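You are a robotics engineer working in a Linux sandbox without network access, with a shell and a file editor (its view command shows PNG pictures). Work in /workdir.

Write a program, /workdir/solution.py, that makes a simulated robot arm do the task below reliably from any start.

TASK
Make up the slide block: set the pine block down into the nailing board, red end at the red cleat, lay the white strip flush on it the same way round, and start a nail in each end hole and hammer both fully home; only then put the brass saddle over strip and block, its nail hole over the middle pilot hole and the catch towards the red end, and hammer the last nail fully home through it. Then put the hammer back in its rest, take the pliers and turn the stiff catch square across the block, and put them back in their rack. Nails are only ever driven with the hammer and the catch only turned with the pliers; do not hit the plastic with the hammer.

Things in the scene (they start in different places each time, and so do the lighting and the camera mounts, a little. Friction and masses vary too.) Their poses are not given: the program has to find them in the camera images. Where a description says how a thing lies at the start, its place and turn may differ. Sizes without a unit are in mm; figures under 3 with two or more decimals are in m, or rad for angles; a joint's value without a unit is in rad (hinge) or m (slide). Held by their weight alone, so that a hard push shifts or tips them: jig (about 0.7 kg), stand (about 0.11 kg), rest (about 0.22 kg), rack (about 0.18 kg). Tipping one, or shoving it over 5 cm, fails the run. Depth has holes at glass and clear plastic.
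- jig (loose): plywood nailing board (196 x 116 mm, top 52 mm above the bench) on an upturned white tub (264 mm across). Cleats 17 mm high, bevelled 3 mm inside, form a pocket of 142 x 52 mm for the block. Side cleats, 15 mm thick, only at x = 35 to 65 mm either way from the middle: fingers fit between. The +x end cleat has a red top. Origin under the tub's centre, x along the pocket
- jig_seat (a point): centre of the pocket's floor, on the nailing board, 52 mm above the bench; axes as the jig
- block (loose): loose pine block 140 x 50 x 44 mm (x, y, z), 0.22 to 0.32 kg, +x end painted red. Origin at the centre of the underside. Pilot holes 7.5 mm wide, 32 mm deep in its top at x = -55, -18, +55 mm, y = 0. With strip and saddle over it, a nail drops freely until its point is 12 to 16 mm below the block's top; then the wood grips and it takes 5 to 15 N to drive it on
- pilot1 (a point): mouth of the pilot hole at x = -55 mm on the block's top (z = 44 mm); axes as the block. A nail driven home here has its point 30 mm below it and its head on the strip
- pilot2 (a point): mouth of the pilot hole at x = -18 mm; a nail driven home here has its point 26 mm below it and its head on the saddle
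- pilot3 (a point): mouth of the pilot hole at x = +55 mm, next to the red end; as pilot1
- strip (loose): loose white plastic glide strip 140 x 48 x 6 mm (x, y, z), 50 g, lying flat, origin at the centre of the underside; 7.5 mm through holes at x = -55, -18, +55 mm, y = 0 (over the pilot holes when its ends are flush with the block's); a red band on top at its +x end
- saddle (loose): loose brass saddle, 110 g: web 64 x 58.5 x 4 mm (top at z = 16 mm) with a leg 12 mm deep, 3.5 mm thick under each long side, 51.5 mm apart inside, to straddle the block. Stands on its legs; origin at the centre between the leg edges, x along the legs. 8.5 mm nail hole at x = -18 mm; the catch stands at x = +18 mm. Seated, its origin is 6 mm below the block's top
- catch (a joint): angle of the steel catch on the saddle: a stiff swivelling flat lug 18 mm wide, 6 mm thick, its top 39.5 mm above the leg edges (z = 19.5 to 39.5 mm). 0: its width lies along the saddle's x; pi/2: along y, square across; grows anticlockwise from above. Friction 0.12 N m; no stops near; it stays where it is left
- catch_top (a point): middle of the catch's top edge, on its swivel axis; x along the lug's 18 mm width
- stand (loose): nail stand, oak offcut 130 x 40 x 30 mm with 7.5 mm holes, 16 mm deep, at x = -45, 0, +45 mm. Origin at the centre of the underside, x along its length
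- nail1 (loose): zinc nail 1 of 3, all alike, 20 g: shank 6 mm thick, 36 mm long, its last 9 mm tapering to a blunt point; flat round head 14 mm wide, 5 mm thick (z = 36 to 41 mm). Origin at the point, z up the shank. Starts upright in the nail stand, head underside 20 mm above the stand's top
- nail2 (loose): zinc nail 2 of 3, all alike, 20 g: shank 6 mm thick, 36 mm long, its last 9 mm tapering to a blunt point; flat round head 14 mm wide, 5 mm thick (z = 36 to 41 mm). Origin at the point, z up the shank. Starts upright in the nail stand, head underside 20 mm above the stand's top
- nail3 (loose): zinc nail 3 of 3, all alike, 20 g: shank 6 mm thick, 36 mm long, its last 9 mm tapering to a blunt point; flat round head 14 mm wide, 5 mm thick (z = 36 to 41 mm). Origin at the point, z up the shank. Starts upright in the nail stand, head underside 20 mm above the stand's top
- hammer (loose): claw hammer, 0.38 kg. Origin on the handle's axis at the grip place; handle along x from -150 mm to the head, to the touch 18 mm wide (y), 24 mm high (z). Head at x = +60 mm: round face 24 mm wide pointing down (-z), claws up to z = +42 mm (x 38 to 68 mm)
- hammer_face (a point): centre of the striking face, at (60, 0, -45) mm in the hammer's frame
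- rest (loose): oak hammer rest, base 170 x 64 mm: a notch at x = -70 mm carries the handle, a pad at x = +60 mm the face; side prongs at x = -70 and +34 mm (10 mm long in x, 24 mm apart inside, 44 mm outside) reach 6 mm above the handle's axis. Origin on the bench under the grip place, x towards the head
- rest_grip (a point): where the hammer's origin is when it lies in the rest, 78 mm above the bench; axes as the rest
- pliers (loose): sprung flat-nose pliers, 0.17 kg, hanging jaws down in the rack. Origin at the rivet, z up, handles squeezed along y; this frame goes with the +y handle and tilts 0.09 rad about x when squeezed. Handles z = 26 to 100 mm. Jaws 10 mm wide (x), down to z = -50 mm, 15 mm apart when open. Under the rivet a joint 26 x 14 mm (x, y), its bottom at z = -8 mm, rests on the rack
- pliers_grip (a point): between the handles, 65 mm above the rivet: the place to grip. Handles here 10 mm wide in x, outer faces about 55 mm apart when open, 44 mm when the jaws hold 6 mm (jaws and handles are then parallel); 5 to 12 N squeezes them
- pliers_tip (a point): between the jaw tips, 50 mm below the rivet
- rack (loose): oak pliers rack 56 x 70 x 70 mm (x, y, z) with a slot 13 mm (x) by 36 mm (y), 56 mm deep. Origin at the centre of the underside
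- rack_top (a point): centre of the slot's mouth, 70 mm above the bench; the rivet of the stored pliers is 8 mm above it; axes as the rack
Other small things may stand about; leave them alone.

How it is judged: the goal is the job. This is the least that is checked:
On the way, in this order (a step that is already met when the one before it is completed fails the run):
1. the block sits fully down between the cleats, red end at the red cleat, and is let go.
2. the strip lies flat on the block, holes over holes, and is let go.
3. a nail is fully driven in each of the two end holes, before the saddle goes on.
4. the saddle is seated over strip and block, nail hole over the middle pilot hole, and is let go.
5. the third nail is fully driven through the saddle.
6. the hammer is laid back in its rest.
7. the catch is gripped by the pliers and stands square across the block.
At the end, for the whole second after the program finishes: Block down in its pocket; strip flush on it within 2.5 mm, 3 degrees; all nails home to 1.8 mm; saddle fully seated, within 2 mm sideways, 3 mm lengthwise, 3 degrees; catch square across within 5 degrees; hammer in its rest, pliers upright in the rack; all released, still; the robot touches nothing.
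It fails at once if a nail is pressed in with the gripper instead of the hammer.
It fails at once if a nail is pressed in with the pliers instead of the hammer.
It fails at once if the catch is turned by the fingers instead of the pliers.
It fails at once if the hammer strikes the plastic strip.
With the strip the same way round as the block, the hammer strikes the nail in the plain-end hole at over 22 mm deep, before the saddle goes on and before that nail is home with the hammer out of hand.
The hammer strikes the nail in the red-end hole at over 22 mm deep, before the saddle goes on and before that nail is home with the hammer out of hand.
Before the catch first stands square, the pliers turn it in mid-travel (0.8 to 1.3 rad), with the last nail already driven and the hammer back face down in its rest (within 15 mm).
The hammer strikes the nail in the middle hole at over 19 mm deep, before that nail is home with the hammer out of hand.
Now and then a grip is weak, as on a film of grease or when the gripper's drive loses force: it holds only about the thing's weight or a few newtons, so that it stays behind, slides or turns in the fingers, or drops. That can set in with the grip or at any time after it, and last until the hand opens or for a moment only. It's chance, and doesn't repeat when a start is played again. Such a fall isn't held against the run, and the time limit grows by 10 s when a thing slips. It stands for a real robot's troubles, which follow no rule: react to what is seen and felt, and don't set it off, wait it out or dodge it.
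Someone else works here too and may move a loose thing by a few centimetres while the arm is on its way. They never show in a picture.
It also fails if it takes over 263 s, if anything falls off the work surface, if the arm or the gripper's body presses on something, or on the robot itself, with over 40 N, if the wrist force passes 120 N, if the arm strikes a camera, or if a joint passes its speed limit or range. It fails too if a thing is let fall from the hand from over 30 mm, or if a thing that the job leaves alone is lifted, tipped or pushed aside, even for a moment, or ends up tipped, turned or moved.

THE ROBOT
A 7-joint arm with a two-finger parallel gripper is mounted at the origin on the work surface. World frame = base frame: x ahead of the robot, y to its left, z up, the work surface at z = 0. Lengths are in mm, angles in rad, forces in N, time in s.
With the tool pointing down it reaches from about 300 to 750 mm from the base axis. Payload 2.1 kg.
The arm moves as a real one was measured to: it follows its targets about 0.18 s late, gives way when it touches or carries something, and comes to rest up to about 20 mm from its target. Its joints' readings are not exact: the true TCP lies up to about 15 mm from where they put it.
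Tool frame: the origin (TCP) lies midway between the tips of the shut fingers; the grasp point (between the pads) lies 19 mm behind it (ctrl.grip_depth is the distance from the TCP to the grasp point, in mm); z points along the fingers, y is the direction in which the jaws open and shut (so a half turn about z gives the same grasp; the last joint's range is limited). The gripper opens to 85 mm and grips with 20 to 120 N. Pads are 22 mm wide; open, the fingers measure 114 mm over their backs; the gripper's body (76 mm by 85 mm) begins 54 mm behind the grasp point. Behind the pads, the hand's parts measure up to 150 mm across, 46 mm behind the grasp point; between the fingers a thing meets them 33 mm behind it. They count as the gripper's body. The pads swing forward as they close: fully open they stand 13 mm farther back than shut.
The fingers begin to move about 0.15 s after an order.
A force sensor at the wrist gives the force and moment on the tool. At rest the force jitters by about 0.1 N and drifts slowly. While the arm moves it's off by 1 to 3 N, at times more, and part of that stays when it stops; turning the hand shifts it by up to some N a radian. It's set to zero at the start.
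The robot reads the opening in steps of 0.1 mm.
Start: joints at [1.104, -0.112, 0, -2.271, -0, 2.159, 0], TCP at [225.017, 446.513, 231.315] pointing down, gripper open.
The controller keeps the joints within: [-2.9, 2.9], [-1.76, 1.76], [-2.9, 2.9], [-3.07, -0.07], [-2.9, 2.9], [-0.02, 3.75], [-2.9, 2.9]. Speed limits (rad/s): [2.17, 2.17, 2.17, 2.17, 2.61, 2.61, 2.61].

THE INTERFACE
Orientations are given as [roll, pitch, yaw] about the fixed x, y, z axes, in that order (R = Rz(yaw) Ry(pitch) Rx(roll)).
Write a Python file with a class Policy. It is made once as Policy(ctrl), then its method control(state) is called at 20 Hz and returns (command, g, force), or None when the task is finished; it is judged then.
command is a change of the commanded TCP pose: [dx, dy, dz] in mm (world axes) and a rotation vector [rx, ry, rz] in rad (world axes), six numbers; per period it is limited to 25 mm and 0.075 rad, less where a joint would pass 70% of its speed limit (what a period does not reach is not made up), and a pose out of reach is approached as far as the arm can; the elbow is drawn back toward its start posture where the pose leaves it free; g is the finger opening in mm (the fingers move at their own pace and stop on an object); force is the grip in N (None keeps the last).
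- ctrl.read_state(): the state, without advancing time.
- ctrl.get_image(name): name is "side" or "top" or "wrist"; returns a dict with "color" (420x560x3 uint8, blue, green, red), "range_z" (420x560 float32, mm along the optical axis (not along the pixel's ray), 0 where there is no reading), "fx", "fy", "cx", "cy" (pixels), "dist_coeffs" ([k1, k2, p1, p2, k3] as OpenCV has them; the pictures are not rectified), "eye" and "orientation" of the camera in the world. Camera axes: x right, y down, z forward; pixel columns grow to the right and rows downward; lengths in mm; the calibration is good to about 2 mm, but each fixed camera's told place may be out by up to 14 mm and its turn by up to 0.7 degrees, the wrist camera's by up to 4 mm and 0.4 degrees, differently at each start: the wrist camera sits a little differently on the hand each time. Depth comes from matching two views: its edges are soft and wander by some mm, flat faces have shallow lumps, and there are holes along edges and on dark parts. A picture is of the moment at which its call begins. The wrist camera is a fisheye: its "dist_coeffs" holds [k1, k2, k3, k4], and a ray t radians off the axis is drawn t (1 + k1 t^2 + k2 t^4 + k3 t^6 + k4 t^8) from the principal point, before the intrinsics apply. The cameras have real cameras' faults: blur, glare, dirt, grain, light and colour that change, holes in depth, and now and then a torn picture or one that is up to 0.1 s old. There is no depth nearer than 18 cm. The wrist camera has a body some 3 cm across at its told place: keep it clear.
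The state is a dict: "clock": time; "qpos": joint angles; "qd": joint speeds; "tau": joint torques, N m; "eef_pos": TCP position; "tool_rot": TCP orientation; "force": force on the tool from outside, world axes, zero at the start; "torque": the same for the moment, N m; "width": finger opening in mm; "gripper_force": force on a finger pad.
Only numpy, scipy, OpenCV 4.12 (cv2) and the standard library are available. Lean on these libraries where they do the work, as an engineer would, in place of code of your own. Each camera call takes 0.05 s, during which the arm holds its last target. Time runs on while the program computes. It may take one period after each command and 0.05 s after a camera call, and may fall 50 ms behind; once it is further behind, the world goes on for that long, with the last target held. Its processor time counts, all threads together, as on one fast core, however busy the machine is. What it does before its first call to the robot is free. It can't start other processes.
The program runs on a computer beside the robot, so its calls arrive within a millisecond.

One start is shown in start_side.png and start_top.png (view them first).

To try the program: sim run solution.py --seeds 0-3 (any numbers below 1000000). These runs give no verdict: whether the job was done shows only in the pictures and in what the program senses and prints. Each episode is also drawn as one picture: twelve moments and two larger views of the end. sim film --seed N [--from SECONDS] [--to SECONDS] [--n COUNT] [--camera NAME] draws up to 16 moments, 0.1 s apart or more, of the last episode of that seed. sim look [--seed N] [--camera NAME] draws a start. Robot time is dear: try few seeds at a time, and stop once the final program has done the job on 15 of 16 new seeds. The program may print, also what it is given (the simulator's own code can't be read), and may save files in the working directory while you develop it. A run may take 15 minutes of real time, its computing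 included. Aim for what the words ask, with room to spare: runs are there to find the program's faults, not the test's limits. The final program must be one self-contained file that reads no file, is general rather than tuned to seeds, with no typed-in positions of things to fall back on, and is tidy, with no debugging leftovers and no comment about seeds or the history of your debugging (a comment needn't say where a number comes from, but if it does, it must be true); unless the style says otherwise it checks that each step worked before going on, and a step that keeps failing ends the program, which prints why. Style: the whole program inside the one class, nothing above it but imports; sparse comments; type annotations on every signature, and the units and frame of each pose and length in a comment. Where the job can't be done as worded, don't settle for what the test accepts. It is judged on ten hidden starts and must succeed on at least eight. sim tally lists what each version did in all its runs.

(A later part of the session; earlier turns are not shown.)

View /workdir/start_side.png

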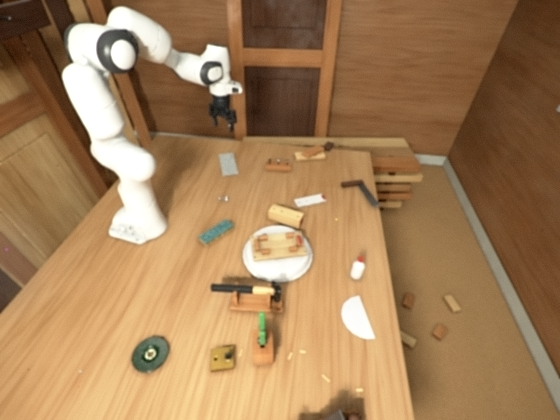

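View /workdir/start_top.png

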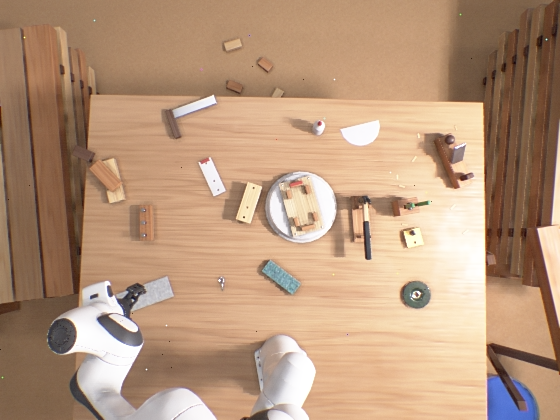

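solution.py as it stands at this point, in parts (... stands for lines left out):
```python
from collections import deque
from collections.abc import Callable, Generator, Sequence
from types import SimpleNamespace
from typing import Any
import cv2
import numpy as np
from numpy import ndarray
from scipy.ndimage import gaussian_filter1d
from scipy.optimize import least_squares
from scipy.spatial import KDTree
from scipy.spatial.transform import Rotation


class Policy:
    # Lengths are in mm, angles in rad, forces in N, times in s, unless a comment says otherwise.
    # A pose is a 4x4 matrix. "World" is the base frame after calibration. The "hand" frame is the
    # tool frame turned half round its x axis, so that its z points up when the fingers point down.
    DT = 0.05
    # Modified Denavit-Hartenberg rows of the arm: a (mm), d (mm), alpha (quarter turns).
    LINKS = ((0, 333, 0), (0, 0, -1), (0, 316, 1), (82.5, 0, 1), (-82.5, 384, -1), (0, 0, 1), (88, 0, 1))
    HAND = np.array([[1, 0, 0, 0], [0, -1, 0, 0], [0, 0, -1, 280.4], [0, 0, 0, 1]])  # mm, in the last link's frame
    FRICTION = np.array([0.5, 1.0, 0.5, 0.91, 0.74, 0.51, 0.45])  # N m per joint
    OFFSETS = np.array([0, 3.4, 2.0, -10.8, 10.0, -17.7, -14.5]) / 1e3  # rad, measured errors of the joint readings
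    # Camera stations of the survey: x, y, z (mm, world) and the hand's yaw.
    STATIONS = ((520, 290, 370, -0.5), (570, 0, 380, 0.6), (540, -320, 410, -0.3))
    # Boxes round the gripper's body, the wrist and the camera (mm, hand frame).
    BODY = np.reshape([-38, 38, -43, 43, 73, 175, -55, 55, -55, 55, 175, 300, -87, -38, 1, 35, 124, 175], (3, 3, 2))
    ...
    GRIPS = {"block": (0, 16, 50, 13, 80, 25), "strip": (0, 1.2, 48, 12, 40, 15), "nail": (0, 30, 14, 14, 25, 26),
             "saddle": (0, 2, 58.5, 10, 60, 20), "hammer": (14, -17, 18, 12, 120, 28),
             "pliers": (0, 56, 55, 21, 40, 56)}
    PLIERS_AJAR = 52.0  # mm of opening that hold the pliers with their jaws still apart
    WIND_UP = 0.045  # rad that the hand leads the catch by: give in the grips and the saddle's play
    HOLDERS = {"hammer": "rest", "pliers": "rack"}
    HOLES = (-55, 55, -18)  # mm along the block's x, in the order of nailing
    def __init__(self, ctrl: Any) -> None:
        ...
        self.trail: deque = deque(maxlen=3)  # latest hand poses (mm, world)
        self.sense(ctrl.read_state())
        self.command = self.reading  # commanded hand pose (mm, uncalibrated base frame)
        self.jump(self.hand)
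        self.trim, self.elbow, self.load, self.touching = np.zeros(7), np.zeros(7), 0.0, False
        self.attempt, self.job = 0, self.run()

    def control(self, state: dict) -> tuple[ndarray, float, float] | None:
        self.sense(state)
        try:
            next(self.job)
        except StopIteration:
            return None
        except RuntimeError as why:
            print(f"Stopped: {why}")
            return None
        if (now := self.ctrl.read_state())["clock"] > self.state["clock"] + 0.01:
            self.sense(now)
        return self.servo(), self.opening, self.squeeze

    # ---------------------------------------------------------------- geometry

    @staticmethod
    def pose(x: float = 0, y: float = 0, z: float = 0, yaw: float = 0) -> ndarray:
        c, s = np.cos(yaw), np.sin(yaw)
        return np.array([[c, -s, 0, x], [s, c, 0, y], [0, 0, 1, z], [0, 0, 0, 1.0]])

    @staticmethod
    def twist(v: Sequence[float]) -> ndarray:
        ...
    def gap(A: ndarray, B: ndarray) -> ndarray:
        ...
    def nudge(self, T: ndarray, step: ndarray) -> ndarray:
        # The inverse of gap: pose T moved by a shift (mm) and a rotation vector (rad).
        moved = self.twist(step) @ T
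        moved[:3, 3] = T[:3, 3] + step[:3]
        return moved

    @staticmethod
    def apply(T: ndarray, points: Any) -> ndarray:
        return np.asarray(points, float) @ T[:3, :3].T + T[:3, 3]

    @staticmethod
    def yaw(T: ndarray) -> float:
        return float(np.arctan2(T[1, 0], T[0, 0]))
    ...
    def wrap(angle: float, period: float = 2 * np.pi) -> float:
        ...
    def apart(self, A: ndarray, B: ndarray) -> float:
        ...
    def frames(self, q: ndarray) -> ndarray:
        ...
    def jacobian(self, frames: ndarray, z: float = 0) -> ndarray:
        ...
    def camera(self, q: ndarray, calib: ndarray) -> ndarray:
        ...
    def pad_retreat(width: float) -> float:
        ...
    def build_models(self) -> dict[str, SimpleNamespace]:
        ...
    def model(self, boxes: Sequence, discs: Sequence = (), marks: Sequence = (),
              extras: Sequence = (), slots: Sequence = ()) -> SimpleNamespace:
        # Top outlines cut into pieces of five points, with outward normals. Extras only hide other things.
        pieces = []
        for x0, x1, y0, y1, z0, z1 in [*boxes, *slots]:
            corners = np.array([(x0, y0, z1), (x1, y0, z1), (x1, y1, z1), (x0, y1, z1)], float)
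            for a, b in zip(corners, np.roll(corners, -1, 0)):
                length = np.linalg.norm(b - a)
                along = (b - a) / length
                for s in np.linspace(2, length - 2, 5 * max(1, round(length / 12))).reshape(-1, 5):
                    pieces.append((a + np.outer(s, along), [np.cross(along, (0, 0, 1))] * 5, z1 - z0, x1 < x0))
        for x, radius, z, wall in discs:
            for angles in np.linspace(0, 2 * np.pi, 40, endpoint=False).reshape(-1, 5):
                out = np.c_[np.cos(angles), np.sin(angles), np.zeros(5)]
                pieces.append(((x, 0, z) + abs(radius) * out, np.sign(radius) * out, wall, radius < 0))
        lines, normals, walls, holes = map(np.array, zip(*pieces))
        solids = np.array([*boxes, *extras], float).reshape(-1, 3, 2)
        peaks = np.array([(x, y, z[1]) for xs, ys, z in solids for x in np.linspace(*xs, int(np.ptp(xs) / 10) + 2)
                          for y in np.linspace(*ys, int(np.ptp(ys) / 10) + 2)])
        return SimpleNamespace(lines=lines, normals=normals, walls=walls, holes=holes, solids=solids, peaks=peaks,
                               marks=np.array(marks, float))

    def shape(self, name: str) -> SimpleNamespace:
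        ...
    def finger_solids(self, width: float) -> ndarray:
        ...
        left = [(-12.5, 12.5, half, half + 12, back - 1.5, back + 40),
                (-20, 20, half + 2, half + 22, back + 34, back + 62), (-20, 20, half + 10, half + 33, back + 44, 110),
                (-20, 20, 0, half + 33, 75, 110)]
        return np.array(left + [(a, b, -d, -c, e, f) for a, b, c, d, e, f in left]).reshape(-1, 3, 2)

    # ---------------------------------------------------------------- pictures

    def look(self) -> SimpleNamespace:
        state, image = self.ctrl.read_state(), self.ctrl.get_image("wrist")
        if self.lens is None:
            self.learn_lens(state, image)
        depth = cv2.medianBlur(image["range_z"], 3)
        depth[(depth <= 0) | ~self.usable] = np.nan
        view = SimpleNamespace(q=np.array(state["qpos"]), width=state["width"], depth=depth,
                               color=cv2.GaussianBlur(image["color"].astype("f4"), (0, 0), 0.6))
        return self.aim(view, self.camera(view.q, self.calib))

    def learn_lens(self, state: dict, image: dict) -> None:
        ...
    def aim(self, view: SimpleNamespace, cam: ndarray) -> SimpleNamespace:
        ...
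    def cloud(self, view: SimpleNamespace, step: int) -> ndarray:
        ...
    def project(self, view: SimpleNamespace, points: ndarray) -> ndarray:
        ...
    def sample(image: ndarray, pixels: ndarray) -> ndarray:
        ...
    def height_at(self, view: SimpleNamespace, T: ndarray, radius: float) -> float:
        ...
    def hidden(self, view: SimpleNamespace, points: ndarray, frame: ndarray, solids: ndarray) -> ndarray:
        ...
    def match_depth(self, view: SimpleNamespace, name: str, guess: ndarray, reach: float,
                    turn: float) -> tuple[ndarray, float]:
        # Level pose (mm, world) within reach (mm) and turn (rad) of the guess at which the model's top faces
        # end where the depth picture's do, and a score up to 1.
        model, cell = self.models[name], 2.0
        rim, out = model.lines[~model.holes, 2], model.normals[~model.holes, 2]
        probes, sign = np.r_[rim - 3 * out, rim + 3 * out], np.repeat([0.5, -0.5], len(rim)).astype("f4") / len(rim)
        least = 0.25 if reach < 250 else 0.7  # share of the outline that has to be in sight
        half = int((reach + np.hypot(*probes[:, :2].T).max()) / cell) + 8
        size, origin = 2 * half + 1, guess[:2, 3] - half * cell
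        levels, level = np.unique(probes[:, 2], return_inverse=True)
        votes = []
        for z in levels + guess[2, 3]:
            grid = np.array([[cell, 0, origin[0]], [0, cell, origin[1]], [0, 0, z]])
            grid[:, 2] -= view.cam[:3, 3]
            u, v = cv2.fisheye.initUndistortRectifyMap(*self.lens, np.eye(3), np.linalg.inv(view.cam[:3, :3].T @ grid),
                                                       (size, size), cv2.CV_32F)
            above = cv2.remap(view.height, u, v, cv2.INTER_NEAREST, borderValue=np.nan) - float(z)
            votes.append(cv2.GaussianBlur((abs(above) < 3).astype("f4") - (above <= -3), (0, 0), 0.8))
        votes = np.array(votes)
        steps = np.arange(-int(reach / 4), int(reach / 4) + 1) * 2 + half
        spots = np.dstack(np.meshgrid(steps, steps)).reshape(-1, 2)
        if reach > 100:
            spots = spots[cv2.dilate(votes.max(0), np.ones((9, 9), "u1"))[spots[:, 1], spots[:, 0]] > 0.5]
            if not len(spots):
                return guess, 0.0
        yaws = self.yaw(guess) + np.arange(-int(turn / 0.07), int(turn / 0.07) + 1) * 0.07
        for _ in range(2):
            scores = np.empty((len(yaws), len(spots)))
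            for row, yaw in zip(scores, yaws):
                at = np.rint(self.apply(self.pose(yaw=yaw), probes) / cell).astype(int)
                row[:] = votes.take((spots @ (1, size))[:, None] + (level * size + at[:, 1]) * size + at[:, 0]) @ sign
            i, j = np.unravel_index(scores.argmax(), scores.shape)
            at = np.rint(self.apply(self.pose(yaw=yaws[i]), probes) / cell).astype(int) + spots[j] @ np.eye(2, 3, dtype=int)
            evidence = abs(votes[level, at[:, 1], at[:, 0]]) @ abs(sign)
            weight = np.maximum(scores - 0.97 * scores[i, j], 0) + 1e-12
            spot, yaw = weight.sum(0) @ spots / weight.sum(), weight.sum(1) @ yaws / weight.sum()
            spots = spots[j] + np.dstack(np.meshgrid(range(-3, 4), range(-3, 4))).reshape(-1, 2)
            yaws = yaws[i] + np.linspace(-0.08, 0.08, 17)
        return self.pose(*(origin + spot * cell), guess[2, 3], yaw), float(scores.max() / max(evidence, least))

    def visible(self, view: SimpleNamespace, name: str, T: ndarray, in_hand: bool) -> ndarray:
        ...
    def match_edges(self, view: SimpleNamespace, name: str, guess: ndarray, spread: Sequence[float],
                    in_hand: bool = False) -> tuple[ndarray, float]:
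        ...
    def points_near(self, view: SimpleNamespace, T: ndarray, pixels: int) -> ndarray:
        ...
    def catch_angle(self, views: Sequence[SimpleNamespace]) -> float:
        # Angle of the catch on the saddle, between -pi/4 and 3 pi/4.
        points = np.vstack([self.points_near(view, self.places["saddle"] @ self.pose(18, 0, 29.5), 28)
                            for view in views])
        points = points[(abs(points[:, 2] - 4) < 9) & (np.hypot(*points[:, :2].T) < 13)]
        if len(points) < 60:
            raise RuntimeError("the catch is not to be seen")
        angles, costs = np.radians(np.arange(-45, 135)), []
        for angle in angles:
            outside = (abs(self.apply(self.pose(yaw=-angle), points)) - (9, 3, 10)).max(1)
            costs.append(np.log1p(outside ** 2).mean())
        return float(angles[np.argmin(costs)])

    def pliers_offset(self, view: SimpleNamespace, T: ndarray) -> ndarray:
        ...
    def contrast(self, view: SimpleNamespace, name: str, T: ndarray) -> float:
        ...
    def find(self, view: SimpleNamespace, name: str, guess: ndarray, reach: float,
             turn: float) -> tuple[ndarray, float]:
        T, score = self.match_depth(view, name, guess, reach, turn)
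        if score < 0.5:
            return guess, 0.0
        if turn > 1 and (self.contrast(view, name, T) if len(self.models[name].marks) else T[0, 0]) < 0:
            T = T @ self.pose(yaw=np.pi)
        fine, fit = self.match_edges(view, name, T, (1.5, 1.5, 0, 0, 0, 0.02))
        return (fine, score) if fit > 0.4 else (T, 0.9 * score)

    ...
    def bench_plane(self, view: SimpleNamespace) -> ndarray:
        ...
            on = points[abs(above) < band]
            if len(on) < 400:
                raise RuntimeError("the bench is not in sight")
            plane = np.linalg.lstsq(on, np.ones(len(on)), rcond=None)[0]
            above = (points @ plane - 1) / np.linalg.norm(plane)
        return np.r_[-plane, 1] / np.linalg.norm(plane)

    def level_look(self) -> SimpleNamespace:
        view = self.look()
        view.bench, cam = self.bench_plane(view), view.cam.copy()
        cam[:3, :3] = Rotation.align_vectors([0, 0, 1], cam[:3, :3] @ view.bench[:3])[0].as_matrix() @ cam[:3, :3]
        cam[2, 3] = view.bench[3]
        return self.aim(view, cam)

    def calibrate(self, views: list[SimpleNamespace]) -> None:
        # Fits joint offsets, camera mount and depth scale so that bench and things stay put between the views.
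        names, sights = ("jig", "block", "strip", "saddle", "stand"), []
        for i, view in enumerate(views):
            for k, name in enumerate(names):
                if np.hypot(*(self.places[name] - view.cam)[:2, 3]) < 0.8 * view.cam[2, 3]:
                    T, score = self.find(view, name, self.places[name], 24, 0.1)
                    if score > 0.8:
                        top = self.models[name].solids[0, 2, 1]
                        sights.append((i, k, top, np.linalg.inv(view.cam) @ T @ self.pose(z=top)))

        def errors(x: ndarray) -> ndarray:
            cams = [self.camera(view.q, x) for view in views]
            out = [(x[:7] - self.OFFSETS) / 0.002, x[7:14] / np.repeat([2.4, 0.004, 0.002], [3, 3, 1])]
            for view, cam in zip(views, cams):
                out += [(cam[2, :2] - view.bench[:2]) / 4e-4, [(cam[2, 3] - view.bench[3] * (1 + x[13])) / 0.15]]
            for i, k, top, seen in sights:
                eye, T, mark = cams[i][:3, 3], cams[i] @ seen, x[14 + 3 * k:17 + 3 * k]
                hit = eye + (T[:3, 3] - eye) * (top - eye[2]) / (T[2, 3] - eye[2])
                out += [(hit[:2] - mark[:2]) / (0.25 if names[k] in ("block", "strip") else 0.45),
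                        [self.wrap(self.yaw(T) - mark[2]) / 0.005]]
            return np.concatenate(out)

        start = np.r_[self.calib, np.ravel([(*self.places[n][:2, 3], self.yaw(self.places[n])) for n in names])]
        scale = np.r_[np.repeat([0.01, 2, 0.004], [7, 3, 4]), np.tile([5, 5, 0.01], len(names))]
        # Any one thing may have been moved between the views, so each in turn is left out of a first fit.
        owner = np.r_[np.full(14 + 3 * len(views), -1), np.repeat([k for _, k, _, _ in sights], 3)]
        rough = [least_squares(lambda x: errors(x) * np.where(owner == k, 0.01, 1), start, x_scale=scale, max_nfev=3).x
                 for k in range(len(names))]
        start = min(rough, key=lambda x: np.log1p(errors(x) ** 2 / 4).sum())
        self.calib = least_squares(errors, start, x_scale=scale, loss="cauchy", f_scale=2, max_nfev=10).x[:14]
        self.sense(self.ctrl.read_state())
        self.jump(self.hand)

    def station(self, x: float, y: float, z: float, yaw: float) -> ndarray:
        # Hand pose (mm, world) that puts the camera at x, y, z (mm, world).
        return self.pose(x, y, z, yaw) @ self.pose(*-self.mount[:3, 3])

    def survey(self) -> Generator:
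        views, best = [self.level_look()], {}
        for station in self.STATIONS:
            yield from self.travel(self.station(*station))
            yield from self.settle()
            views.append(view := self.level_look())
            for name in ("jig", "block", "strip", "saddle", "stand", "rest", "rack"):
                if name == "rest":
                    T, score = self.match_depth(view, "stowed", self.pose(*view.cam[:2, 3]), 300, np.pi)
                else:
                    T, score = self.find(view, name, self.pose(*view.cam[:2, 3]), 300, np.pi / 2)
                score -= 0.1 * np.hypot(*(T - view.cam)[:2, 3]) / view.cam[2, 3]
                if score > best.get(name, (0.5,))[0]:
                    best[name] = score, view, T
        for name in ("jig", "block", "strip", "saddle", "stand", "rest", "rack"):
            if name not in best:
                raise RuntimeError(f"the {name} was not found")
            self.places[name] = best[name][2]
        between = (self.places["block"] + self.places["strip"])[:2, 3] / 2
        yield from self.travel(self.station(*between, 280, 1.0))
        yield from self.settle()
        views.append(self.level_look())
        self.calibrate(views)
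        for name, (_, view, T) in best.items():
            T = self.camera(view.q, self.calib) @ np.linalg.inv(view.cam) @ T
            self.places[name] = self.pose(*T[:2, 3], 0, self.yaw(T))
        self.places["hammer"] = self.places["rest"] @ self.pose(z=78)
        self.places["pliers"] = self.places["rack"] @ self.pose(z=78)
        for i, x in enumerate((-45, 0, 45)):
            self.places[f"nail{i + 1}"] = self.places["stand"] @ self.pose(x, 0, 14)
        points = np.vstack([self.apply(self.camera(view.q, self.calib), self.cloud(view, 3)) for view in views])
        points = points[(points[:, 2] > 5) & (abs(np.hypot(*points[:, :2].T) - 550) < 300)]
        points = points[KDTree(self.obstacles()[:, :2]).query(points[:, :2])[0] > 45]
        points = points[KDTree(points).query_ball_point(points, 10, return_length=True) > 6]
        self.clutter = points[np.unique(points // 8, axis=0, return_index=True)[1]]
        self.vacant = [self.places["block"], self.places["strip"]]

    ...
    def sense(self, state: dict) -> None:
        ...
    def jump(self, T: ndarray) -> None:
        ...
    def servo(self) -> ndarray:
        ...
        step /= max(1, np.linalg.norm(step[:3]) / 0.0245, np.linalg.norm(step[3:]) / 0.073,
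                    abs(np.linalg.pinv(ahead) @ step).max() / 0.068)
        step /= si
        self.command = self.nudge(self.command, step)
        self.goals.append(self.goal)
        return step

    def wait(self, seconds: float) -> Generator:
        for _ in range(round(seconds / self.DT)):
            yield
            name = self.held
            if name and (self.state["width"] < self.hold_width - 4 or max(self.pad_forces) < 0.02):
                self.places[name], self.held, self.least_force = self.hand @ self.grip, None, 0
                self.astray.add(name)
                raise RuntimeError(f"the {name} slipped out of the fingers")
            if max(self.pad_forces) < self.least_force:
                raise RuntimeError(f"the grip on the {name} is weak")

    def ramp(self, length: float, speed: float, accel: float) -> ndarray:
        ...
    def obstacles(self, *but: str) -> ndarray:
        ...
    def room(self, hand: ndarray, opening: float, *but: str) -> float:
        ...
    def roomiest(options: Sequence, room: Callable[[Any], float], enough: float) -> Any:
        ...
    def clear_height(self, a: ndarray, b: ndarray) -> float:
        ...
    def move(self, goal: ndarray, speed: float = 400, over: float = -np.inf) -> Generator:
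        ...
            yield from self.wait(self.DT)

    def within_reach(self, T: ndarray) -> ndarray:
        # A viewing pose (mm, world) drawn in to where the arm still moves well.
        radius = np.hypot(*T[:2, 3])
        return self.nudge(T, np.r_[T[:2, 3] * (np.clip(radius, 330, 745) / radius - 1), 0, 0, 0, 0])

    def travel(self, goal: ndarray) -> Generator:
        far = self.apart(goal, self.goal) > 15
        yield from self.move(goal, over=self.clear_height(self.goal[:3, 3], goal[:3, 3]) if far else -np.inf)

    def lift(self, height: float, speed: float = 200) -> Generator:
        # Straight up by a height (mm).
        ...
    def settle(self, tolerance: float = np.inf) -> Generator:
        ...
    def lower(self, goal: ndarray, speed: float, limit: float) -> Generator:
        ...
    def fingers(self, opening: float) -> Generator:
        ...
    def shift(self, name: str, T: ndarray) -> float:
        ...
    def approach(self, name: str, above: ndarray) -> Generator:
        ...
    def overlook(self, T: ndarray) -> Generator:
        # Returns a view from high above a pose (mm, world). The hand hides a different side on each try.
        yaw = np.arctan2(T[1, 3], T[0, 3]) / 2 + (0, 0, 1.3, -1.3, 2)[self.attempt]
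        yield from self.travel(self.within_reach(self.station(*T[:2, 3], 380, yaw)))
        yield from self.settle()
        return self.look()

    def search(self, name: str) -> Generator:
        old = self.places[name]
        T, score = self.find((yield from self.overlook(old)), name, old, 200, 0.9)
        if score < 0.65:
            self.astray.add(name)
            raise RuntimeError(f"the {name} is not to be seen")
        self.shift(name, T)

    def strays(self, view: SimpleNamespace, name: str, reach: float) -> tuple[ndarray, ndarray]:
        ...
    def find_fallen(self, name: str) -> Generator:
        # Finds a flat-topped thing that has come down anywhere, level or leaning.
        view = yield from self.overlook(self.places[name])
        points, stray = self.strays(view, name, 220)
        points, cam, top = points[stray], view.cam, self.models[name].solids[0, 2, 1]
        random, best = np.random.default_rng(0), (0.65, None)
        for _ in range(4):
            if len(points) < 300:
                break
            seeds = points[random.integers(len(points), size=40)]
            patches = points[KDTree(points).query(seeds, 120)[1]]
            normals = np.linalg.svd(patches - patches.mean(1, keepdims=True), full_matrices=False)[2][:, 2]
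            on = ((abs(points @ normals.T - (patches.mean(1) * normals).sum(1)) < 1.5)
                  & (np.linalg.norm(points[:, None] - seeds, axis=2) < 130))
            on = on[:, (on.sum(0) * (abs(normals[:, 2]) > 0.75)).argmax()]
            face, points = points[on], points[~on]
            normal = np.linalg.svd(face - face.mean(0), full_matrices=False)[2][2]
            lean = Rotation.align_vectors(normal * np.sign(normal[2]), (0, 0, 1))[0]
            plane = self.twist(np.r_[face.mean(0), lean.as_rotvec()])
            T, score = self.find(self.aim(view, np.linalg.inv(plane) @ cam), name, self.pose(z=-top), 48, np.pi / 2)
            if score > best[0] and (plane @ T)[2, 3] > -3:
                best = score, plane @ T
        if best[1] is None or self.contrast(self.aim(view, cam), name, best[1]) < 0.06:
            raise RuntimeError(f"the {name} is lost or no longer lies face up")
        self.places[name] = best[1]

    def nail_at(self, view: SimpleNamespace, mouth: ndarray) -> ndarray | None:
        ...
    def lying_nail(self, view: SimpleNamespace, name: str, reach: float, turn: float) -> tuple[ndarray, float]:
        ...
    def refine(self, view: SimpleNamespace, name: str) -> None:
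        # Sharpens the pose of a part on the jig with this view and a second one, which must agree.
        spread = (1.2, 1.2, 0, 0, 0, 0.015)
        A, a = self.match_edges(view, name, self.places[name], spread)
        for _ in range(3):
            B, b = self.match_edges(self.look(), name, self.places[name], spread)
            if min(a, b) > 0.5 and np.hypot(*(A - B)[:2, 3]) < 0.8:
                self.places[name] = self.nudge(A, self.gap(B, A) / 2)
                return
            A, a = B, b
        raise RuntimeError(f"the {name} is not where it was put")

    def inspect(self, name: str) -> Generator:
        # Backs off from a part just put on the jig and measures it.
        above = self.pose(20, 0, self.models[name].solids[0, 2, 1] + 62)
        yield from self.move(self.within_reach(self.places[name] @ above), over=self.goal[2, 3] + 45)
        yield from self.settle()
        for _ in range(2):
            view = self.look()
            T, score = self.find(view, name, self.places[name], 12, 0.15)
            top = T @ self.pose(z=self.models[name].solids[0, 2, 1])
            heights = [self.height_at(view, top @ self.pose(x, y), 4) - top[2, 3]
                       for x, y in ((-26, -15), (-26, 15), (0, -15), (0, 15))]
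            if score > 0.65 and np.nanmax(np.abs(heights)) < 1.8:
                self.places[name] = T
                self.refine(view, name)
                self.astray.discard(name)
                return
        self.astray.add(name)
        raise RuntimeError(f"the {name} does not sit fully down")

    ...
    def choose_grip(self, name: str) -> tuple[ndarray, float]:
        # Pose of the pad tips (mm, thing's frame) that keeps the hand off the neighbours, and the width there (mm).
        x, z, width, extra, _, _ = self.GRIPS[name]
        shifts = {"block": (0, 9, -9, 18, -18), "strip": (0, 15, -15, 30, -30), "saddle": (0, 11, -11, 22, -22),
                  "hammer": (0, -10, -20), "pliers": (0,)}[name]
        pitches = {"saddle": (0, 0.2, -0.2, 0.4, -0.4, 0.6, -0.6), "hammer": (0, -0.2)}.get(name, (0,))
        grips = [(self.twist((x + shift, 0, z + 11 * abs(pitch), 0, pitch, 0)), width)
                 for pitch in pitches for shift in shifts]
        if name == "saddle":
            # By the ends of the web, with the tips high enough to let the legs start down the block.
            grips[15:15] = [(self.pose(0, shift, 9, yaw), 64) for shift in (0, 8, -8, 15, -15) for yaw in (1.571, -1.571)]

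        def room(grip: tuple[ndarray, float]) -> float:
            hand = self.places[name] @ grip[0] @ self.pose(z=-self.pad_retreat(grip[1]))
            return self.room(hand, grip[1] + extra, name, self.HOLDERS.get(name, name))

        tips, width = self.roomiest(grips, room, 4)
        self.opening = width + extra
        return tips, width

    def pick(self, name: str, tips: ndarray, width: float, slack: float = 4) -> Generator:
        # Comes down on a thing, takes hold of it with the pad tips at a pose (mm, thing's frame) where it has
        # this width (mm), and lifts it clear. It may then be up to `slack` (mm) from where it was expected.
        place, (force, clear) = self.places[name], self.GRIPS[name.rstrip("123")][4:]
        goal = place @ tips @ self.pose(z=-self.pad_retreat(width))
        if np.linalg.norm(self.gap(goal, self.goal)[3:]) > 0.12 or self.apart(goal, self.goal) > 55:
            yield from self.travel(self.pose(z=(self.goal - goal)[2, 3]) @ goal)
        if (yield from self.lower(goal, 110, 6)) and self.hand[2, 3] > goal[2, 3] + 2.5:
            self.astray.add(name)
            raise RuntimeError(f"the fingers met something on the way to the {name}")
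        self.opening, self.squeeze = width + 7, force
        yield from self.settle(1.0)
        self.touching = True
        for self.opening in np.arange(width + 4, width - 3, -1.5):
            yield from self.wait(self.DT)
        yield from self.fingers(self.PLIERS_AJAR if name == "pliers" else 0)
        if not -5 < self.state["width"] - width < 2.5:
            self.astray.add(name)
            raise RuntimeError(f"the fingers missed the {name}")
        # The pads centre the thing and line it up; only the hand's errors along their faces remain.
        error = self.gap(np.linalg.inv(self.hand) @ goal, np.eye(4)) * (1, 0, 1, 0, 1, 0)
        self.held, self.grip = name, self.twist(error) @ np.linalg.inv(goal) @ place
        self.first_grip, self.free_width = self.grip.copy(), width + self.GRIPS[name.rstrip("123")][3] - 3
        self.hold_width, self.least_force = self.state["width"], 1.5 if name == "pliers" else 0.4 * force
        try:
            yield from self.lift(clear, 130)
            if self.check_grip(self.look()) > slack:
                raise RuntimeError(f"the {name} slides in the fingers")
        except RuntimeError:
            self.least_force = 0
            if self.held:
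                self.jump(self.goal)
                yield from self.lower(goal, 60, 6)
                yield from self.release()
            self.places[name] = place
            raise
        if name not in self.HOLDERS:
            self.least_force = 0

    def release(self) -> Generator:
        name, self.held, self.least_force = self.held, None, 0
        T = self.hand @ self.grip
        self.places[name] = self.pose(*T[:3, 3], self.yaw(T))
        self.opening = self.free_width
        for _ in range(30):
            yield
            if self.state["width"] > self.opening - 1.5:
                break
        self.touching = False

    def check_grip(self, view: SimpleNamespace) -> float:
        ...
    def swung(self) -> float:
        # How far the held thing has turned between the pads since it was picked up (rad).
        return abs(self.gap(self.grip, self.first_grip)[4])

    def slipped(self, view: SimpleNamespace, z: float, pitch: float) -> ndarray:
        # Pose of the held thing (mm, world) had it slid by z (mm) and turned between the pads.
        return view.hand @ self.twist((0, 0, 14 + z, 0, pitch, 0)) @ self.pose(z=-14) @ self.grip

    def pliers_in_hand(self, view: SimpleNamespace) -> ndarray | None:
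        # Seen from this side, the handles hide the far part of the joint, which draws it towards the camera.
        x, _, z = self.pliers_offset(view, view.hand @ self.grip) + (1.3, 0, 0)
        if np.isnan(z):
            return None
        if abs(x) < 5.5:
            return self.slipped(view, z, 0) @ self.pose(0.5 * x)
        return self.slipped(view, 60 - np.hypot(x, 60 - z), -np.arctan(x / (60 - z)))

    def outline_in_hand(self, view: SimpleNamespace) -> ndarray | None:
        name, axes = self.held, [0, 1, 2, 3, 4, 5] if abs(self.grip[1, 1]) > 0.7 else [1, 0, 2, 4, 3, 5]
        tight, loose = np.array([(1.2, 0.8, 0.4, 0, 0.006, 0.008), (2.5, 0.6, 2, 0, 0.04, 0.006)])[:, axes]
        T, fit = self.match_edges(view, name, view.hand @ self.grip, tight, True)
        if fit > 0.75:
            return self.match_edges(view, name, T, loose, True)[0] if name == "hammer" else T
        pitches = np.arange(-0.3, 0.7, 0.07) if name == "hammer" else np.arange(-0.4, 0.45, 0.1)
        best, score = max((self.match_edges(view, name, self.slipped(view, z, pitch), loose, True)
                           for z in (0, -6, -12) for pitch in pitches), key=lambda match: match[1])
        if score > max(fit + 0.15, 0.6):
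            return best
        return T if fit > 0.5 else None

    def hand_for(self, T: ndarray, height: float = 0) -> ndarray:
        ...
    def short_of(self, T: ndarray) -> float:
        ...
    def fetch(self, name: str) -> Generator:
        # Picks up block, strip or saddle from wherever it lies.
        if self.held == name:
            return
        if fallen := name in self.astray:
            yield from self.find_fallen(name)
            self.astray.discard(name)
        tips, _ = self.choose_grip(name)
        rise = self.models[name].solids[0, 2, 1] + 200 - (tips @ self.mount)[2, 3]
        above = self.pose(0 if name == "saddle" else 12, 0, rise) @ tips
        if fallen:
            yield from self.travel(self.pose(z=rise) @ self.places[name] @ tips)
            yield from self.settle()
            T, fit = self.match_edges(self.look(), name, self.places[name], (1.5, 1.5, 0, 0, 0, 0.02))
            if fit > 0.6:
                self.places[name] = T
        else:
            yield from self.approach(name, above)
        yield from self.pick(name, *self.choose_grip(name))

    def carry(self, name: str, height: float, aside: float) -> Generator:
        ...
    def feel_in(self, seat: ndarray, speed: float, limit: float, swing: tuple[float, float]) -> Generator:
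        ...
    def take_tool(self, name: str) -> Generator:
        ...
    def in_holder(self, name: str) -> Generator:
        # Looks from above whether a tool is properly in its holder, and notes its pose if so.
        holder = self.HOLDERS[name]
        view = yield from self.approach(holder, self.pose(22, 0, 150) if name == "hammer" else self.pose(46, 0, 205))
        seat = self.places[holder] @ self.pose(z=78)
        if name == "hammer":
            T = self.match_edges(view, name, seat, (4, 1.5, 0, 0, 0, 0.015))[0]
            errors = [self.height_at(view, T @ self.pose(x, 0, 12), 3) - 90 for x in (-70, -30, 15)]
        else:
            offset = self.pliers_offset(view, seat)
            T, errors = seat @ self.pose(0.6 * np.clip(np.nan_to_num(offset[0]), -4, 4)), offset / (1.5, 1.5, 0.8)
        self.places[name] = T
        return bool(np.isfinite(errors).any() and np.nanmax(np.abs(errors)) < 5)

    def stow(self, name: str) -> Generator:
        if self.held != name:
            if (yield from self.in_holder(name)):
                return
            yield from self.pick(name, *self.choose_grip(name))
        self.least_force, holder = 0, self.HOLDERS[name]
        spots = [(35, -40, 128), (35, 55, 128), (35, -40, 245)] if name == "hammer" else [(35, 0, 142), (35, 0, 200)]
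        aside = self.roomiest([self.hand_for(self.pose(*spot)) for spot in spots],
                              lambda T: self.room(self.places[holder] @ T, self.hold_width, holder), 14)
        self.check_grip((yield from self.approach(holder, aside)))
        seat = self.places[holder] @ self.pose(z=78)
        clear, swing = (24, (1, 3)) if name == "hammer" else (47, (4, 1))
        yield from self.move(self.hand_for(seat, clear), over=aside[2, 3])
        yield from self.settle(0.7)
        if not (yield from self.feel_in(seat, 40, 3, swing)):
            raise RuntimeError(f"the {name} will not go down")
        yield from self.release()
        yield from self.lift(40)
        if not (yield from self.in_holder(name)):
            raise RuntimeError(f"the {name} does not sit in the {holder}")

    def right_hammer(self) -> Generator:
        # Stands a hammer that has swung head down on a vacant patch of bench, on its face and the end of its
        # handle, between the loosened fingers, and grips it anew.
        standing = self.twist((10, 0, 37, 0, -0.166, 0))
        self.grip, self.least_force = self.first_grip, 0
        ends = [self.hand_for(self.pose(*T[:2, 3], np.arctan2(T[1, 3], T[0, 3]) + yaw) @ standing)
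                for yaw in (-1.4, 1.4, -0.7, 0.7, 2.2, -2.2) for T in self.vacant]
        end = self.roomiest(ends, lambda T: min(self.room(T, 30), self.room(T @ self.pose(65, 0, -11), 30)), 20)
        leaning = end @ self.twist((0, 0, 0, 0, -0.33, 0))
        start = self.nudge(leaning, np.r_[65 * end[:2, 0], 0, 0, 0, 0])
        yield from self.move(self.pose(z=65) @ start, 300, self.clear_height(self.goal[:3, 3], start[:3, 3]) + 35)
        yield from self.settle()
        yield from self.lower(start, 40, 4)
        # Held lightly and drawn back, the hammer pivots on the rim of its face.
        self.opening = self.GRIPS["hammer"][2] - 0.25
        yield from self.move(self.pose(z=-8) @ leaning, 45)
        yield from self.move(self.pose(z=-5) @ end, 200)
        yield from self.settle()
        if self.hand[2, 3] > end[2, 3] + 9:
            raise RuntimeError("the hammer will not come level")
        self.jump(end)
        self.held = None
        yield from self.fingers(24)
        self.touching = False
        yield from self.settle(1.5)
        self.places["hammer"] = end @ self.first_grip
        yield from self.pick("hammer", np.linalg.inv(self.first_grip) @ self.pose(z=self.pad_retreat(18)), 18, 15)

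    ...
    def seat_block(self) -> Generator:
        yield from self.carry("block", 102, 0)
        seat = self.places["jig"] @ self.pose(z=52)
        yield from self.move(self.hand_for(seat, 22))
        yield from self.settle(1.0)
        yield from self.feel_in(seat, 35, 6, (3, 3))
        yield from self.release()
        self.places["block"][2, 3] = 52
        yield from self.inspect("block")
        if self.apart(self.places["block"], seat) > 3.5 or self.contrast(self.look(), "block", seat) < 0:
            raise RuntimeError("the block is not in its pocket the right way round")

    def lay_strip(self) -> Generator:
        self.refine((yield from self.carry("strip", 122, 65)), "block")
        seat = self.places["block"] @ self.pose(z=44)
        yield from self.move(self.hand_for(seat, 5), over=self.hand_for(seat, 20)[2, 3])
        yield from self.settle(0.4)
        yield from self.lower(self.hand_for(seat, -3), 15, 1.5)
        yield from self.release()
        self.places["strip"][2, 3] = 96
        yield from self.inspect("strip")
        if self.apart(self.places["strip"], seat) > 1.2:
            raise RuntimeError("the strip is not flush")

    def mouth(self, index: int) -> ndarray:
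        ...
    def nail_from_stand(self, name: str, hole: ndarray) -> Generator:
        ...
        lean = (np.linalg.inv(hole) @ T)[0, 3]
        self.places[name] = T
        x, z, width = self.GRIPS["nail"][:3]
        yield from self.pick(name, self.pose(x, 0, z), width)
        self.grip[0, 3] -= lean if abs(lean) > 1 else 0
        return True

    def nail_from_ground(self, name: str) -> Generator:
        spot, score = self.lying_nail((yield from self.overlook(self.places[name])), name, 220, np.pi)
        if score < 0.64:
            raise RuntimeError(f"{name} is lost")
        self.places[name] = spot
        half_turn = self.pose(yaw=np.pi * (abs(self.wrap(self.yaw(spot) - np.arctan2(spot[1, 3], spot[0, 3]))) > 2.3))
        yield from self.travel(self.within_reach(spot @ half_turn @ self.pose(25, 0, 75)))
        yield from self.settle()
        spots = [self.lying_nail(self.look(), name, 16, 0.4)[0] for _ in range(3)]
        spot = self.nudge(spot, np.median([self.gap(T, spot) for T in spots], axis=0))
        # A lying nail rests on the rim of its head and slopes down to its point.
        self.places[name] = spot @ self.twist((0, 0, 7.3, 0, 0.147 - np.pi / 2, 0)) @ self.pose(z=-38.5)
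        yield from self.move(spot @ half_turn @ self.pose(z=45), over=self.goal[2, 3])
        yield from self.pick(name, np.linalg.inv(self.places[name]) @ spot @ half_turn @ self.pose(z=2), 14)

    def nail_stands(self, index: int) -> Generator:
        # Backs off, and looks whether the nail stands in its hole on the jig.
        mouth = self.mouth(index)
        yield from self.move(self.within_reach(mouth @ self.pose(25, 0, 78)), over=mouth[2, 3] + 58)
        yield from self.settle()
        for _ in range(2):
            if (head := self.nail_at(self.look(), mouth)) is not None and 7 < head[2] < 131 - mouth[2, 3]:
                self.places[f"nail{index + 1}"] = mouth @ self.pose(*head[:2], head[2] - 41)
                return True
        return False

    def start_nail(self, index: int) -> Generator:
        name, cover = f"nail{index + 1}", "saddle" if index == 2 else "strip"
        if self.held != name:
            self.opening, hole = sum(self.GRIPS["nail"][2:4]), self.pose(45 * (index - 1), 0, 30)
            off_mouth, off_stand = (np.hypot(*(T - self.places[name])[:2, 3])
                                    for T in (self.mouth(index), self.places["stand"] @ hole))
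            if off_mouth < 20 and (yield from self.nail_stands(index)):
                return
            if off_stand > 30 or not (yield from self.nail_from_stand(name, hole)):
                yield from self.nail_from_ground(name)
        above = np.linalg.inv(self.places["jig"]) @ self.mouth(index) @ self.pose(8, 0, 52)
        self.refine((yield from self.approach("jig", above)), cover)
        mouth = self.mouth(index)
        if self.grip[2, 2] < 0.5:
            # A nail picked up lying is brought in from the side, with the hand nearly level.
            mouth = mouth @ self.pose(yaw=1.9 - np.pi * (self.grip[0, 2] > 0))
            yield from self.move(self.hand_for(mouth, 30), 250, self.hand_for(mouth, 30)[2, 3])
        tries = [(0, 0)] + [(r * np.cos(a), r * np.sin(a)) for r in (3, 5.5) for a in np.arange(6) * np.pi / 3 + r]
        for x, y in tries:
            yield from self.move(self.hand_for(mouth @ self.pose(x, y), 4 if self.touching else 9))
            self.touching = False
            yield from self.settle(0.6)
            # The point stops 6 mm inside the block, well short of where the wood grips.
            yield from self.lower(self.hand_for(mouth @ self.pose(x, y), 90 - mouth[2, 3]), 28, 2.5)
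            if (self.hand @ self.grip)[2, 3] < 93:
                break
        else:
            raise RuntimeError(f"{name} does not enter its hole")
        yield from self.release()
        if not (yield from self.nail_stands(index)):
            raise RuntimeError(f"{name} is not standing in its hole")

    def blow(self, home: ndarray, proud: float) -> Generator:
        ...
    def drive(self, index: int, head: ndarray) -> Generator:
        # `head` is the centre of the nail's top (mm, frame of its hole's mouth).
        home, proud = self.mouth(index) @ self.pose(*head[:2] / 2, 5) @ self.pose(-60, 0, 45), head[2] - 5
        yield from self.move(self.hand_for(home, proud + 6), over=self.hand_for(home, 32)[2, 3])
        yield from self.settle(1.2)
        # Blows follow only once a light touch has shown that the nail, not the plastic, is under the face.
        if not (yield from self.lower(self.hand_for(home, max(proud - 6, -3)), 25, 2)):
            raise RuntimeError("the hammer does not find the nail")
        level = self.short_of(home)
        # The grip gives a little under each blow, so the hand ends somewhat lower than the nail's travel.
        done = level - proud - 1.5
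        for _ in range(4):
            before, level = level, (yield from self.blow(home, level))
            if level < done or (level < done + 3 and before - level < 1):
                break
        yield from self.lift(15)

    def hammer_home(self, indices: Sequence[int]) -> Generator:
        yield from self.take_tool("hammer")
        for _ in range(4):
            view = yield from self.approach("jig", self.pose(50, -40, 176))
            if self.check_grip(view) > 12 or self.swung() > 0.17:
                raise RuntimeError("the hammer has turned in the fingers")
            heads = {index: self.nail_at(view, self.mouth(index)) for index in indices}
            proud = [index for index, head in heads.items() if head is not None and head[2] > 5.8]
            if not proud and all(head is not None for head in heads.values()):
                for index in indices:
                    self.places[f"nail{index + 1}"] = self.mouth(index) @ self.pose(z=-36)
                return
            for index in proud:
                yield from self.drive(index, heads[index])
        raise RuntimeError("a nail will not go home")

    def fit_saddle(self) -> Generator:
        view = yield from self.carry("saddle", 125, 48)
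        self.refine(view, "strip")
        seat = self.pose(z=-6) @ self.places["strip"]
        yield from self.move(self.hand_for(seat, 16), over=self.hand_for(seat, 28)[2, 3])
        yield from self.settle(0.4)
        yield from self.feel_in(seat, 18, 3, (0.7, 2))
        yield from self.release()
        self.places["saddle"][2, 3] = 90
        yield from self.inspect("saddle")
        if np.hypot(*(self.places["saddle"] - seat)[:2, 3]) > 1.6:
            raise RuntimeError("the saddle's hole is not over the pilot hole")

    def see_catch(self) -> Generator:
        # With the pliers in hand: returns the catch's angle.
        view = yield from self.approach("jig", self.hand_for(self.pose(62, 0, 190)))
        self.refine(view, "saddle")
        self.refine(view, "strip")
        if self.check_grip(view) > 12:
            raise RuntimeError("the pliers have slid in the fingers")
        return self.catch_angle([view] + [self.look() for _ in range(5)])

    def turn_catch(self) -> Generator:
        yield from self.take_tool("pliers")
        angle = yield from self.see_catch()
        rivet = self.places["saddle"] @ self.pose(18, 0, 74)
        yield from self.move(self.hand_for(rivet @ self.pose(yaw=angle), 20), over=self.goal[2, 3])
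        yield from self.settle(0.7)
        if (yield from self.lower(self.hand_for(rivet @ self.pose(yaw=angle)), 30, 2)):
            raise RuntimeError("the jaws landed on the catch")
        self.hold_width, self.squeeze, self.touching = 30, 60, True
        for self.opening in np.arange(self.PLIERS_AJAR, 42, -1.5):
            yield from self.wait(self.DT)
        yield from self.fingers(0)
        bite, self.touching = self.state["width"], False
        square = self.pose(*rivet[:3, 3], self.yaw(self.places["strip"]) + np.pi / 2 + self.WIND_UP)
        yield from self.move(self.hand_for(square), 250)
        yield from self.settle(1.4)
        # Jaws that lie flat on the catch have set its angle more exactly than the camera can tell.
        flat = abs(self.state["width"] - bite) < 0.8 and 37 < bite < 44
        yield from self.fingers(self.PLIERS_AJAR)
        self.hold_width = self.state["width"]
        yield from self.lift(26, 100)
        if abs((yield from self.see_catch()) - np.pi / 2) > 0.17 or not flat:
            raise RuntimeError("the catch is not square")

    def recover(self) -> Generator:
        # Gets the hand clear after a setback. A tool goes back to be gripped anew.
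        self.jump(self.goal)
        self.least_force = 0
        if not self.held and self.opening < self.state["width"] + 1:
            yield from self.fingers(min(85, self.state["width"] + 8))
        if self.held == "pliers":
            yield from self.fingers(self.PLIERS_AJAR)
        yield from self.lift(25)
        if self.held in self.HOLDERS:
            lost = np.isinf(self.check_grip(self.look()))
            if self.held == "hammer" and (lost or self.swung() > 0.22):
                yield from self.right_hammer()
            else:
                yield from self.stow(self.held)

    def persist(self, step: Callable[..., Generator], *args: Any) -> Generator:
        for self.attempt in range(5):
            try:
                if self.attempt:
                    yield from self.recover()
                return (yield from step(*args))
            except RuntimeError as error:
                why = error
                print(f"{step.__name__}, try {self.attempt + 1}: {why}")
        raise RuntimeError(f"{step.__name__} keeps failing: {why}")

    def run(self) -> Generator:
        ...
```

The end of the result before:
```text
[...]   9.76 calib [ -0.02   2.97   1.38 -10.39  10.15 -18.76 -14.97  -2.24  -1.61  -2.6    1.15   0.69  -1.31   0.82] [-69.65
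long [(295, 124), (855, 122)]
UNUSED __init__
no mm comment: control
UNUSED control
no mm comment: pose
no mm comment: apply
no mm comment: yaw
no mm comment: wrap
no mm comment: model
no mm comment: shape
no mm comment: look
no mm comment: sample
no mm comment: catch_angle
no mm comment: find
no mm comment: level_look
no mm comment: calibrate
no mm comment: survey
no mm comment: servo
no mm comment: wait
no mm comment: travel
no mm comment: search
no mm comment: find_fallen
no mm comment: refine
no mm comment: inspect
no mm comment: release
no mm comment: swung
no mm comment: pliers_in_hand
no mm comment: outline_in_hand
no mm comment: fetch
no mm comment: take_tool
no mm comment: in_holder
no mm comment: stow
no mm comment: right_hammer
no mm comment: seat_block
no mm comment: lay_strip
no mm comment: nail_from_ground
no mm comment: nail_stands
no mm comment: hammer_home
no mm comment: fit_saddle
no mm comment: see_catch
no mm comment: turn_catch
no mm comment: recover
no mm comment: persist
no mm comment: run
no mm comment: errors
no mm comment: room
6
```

```bash
cd /workdir && python3 - <<'E'
s=open('solution.py').read()
def rep(a,b):
    global s
    assert s.count(a)==1,(s.count(a),a)
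    s=s.replace(a,b)
def note(sig,text):
    # one comment line straight under a signature
    rep(sig+'\n',sig+'\n'+''.join('        # '+t+'\n' for t in text.split('\n')))
rep('''    # tool frame turned half round its x axis, so that its z points up when the fingers point down.
''','''    # tool frame turned half round its x axis, so that its z points up when the fingers point down.
    # In `P @ self.pose(...)` the figures are mm and rad in P's frame; in `self.pose(...) @ P`, in P's parent frame.
    # The generators yield once per control period and raise RuntimeError when a step has gone wrong.
''')
note("    def control(self, state: dict) -> tuple[ndarray, float, float] | None:","Returns the change of the commanded pose (mm, rad, base axes), the opening (mm) and the grip (N).")
note("    def pose(x: float = 0, y: float = 0, z: float = 0, yaw: float = 0) -> ndarray:","Level pose from a place (mm) and a turn about z (rad).")
note("    def apply(T: ndarray, points: Any) -> ndarray:","Points (mm) from the frame of pose T into the frame T is given in.")
rep("# Top outlines cut into pieces of five points, with outward normals. Extras only hide other things.",
    "# Top outlines cut into pieces of five points (mm, thing's frame), with outward normals.\n        # Extras have no outline; they only hide and obstruct.")
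note("    def look(self) -> SimpleNamespace:","A wrist picture with its depth (mm along the optical axis) and the finger opening (mm).")
rep("# Angle of the catch on the saddle, between -pi/4 and 3 pi/4.","# Angle of the catch on the saddle (-pi/4 to 3 pi/4), from depth points round it (mm, from the lug's centre).")
rep('''             turn: float) -> tuple[ndarray, float]:
        T, score = self.match_depth(view, name, guess, reach, turn)
''','''             turn: float) -> tuple[ndarray, float]:
        # A thing's pose (mm, world) within reach (mm) and turn (rad) of the guess, and a score up to 1.
        T, score = self.match_depth(view, name, guess, reach, turn)
''')
note("    def level_look(self) -> SimpleNamespace:","A view whose camera pose (mm, world) takes its tilt and height from the bench.")
rep("# Fits joint offsets, camera mount and depth scale so that bench and things stay put between the views.",
    "# Fits joint offsets, camera mount and depth scale so that bench and things stay put between the views.\n        # A sight is the pose of a thing's top (mm, camera frame); a mark is its x, y (mm, world) and yaw.")
note("    def survey(self) -> Generator:","Finds every thing's pose and the clutter (mm, world), and calibrates the arm on the way.")
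note("    def wait(self, seconds: float) -> Generator:","Lets time pass while watching the grip's opening (mm) and force (N).")
note("    def travel(self, goal: ndarray) -> Generator:","To a hand pose (mm, world), over whatever is in the way.")
note("    def search(self, name: str) -> Generator:","Finds a thing that has been pushed up to 200 mm from its known pose (mm, world).")
rep("# Finds a flat-topped thing that has come down anywhere, level or leaning.","# Finds the pose (mm, world) of a flat-topped thing that has come down nearby, level or leaning.")
rep("seeds = points[random","centres = points[random"); rep("query(seeds, 120)","query(centres, 120)"); rep("points[:, None] - seeds","points[:, None] - centres")
rep("# Sharpens the pose of a part on the jig with","# Sharpens the pose (mm, world) of a part on the jig with")
rep("# Backs off from a part just put on the jig and measures it.","# Backs off from a part just put on the jig, measures its pose (mm, world) and checks its top's height (mm).")
note("    def release(self) -> Generator:","Lets go, and notes where the thing was left (mm, world).")
note("    def pliers_in_hand(self, view: SimpleNamespace) -> ndarray | None:","Pose of the held pliers (mm, world), or None if they are not seen.")
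rep("        # Seen from this side, the handles hide the far part of the joint, which draws it towards the camera.\n","        # From the hand the joint looks a little nearer to the camera than it is.\n")
note("    def outline_in_hand(self, view: SimpleNamespace) -> ndarray | None:","Pose of the held thing (mm, world), or None if its outline does not fit.")
rep("# Picks up block, strip or saddle from wherever it lies.","# Picks up block, strip or saddle from wherever it lies, after a look from `above` (mm, thing's frame).")
rep("# Looks from above whether a tool is properly in its holder, and notes its pose if so.","# Looks from above whether a tool is properly in its holder, and notes its pose (mm, world).")
note("    def stow(self, name: str) -> Generator:","The tool is held at one of `spots` (mm, holder's frame) for a look, then lowered to `seat` (mm, world).")
rep("# handle, between the loosened fingers, and grips it anew.","# handle, between the loosened fingers, and grips it anew. `standing` is its pose then (mm, frame of the\n        # patch); `start`, `leaning` and `end` are hand poses (mm, world).")
rep("        yield from self.carry(\"block\", 102, 0)\n        seat = self.places[\"jig\"] @ self.pose(z=52)\n","        yield from self.carry(\"block\", 102, 0)\n        seat = self.places[\"jig\"] @ self.pose(z=52)  # mm, world\n")
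rep("        seat = self.places[\"block\"] @ self.pose(z=44)\n","        seat = self.places[\"block\"] @ self.pose(z=44)  # mm, world\n")
rep("        seat = self.pose(z=-6) @ self.places[\"strip\"]\n","        seat = self.pose(z=-6) @ self.places[\"strip\"]  # mm, world\n")
rep("        rivet = self.places[\"saddle\"] @ self.pose(18, 0, 74)\n","        rivet = self.places[\"saddle\"] @ self.pose(18, 0, 74)  # of the pliers with their jaws on the catch (mm, world)\n")
note("    def nail_from_ground(self, name: str) -> Generator:","Picks up a fallen nail by its head, which lies at `spot` (mm, world).")
rep("# Backs off, and looks whether the nail stands in its hole on the jig.","# Backs off, and looks whether the nail stands in its hole on the jig; if so, notes its pose (mm, world).")
note("    def start_nail(self, index: int) -> Generator:","Stands a nail in its hole. If it does not enter, `tries` (mm, frame of the hole's mouth) are felt for.")
rep("# `head` is the centre of the nail's top (mm, frame of its hole's mouth).","# `head` is the centre of the nail's top (mm, frame of its hole's mouth); `home` is as for a blow (mm, world).")
note("    def hammer_home(self, indices: Sequence[int]) -> Generator:","Hammers until the camera shows each 5 mm thick head down on strip or saddle (mm, frame of the hole's mouth).")
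rep("# With the pliers in hand: returns the catch's angle.","# With the pliers held aside (mm, jig's frame): returns the catch's angle.")
rep("# Gets the hand clear after a setback. A tool goes back to be gripped anew.","# Gets the hand clear (25 mm up, world) after a setback. A tool goes back to be gripped anew.")
rep('''            at = np.rint(self.apply(self.pose(yaw=yaws[i]), probes) / cell).astype(int) + spots[j] @ np.eye(2, 3, dtype=int)
''','''            at = np.rint(self.apply(self.pose(yaw=yaws[i]), probes)[:, :2] / cell).astype(int) + spots[j]
''')
rep('''            grips[15:15] = [(self.pose(0, shift, 9, yaw), 64) for shift in (0, 8, -8, 15, -15) for yaw in (1.571, -1.571)]
''','''            grips[15:15] = [(self.pose(0, shift, 9, yaw), 64)
                            for shift in (0, 8, -8, 15, -15) for yaw in (np.pi / 2, -np.pi / 2)]
''')
rep("slack: float = 4","slack: float = 5")
rep("            except RuntimeError as error:\n                why = error","            except (RuntimeError, ValueError) as error:  # a picture with nothing to fit gives a ValueError\n                why = error")
open('solution.py','w').write(s)
print([(i+1,len(l)) for i,l in enumerate(s.split('\n')) if len(l)>120])
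E
python3 -c "import ast;ast.parse(open('/workdir/solution.py').read())"; grep -n "lambda" solution.py
```

```text
[]
469:        rough = [least_squares(lambda x: errors(x) * np.where(owner == k, 0.01, 1), start, x_scale=scale, max_nfev=3).x
471:        start = min(rough, key=lambda x: np.log1p(errors(x) ** 2 / 4).sum())
822:        score, row, column, yaw, under = max(matches, key=lambda match: match[0])
969:                           for z in (0, -6, -12) for pitch in pitches), key=lambda match: match[1])
1063:                              lambda T: self.room(self.places[holder] @ T, self.hold_width, holder), 14)
1084:        end = self.roomiest(ends, lambda T: min(self.room(T, 30), self.room(T @ self.pose(65, 0, -11), 30)), 20)
```

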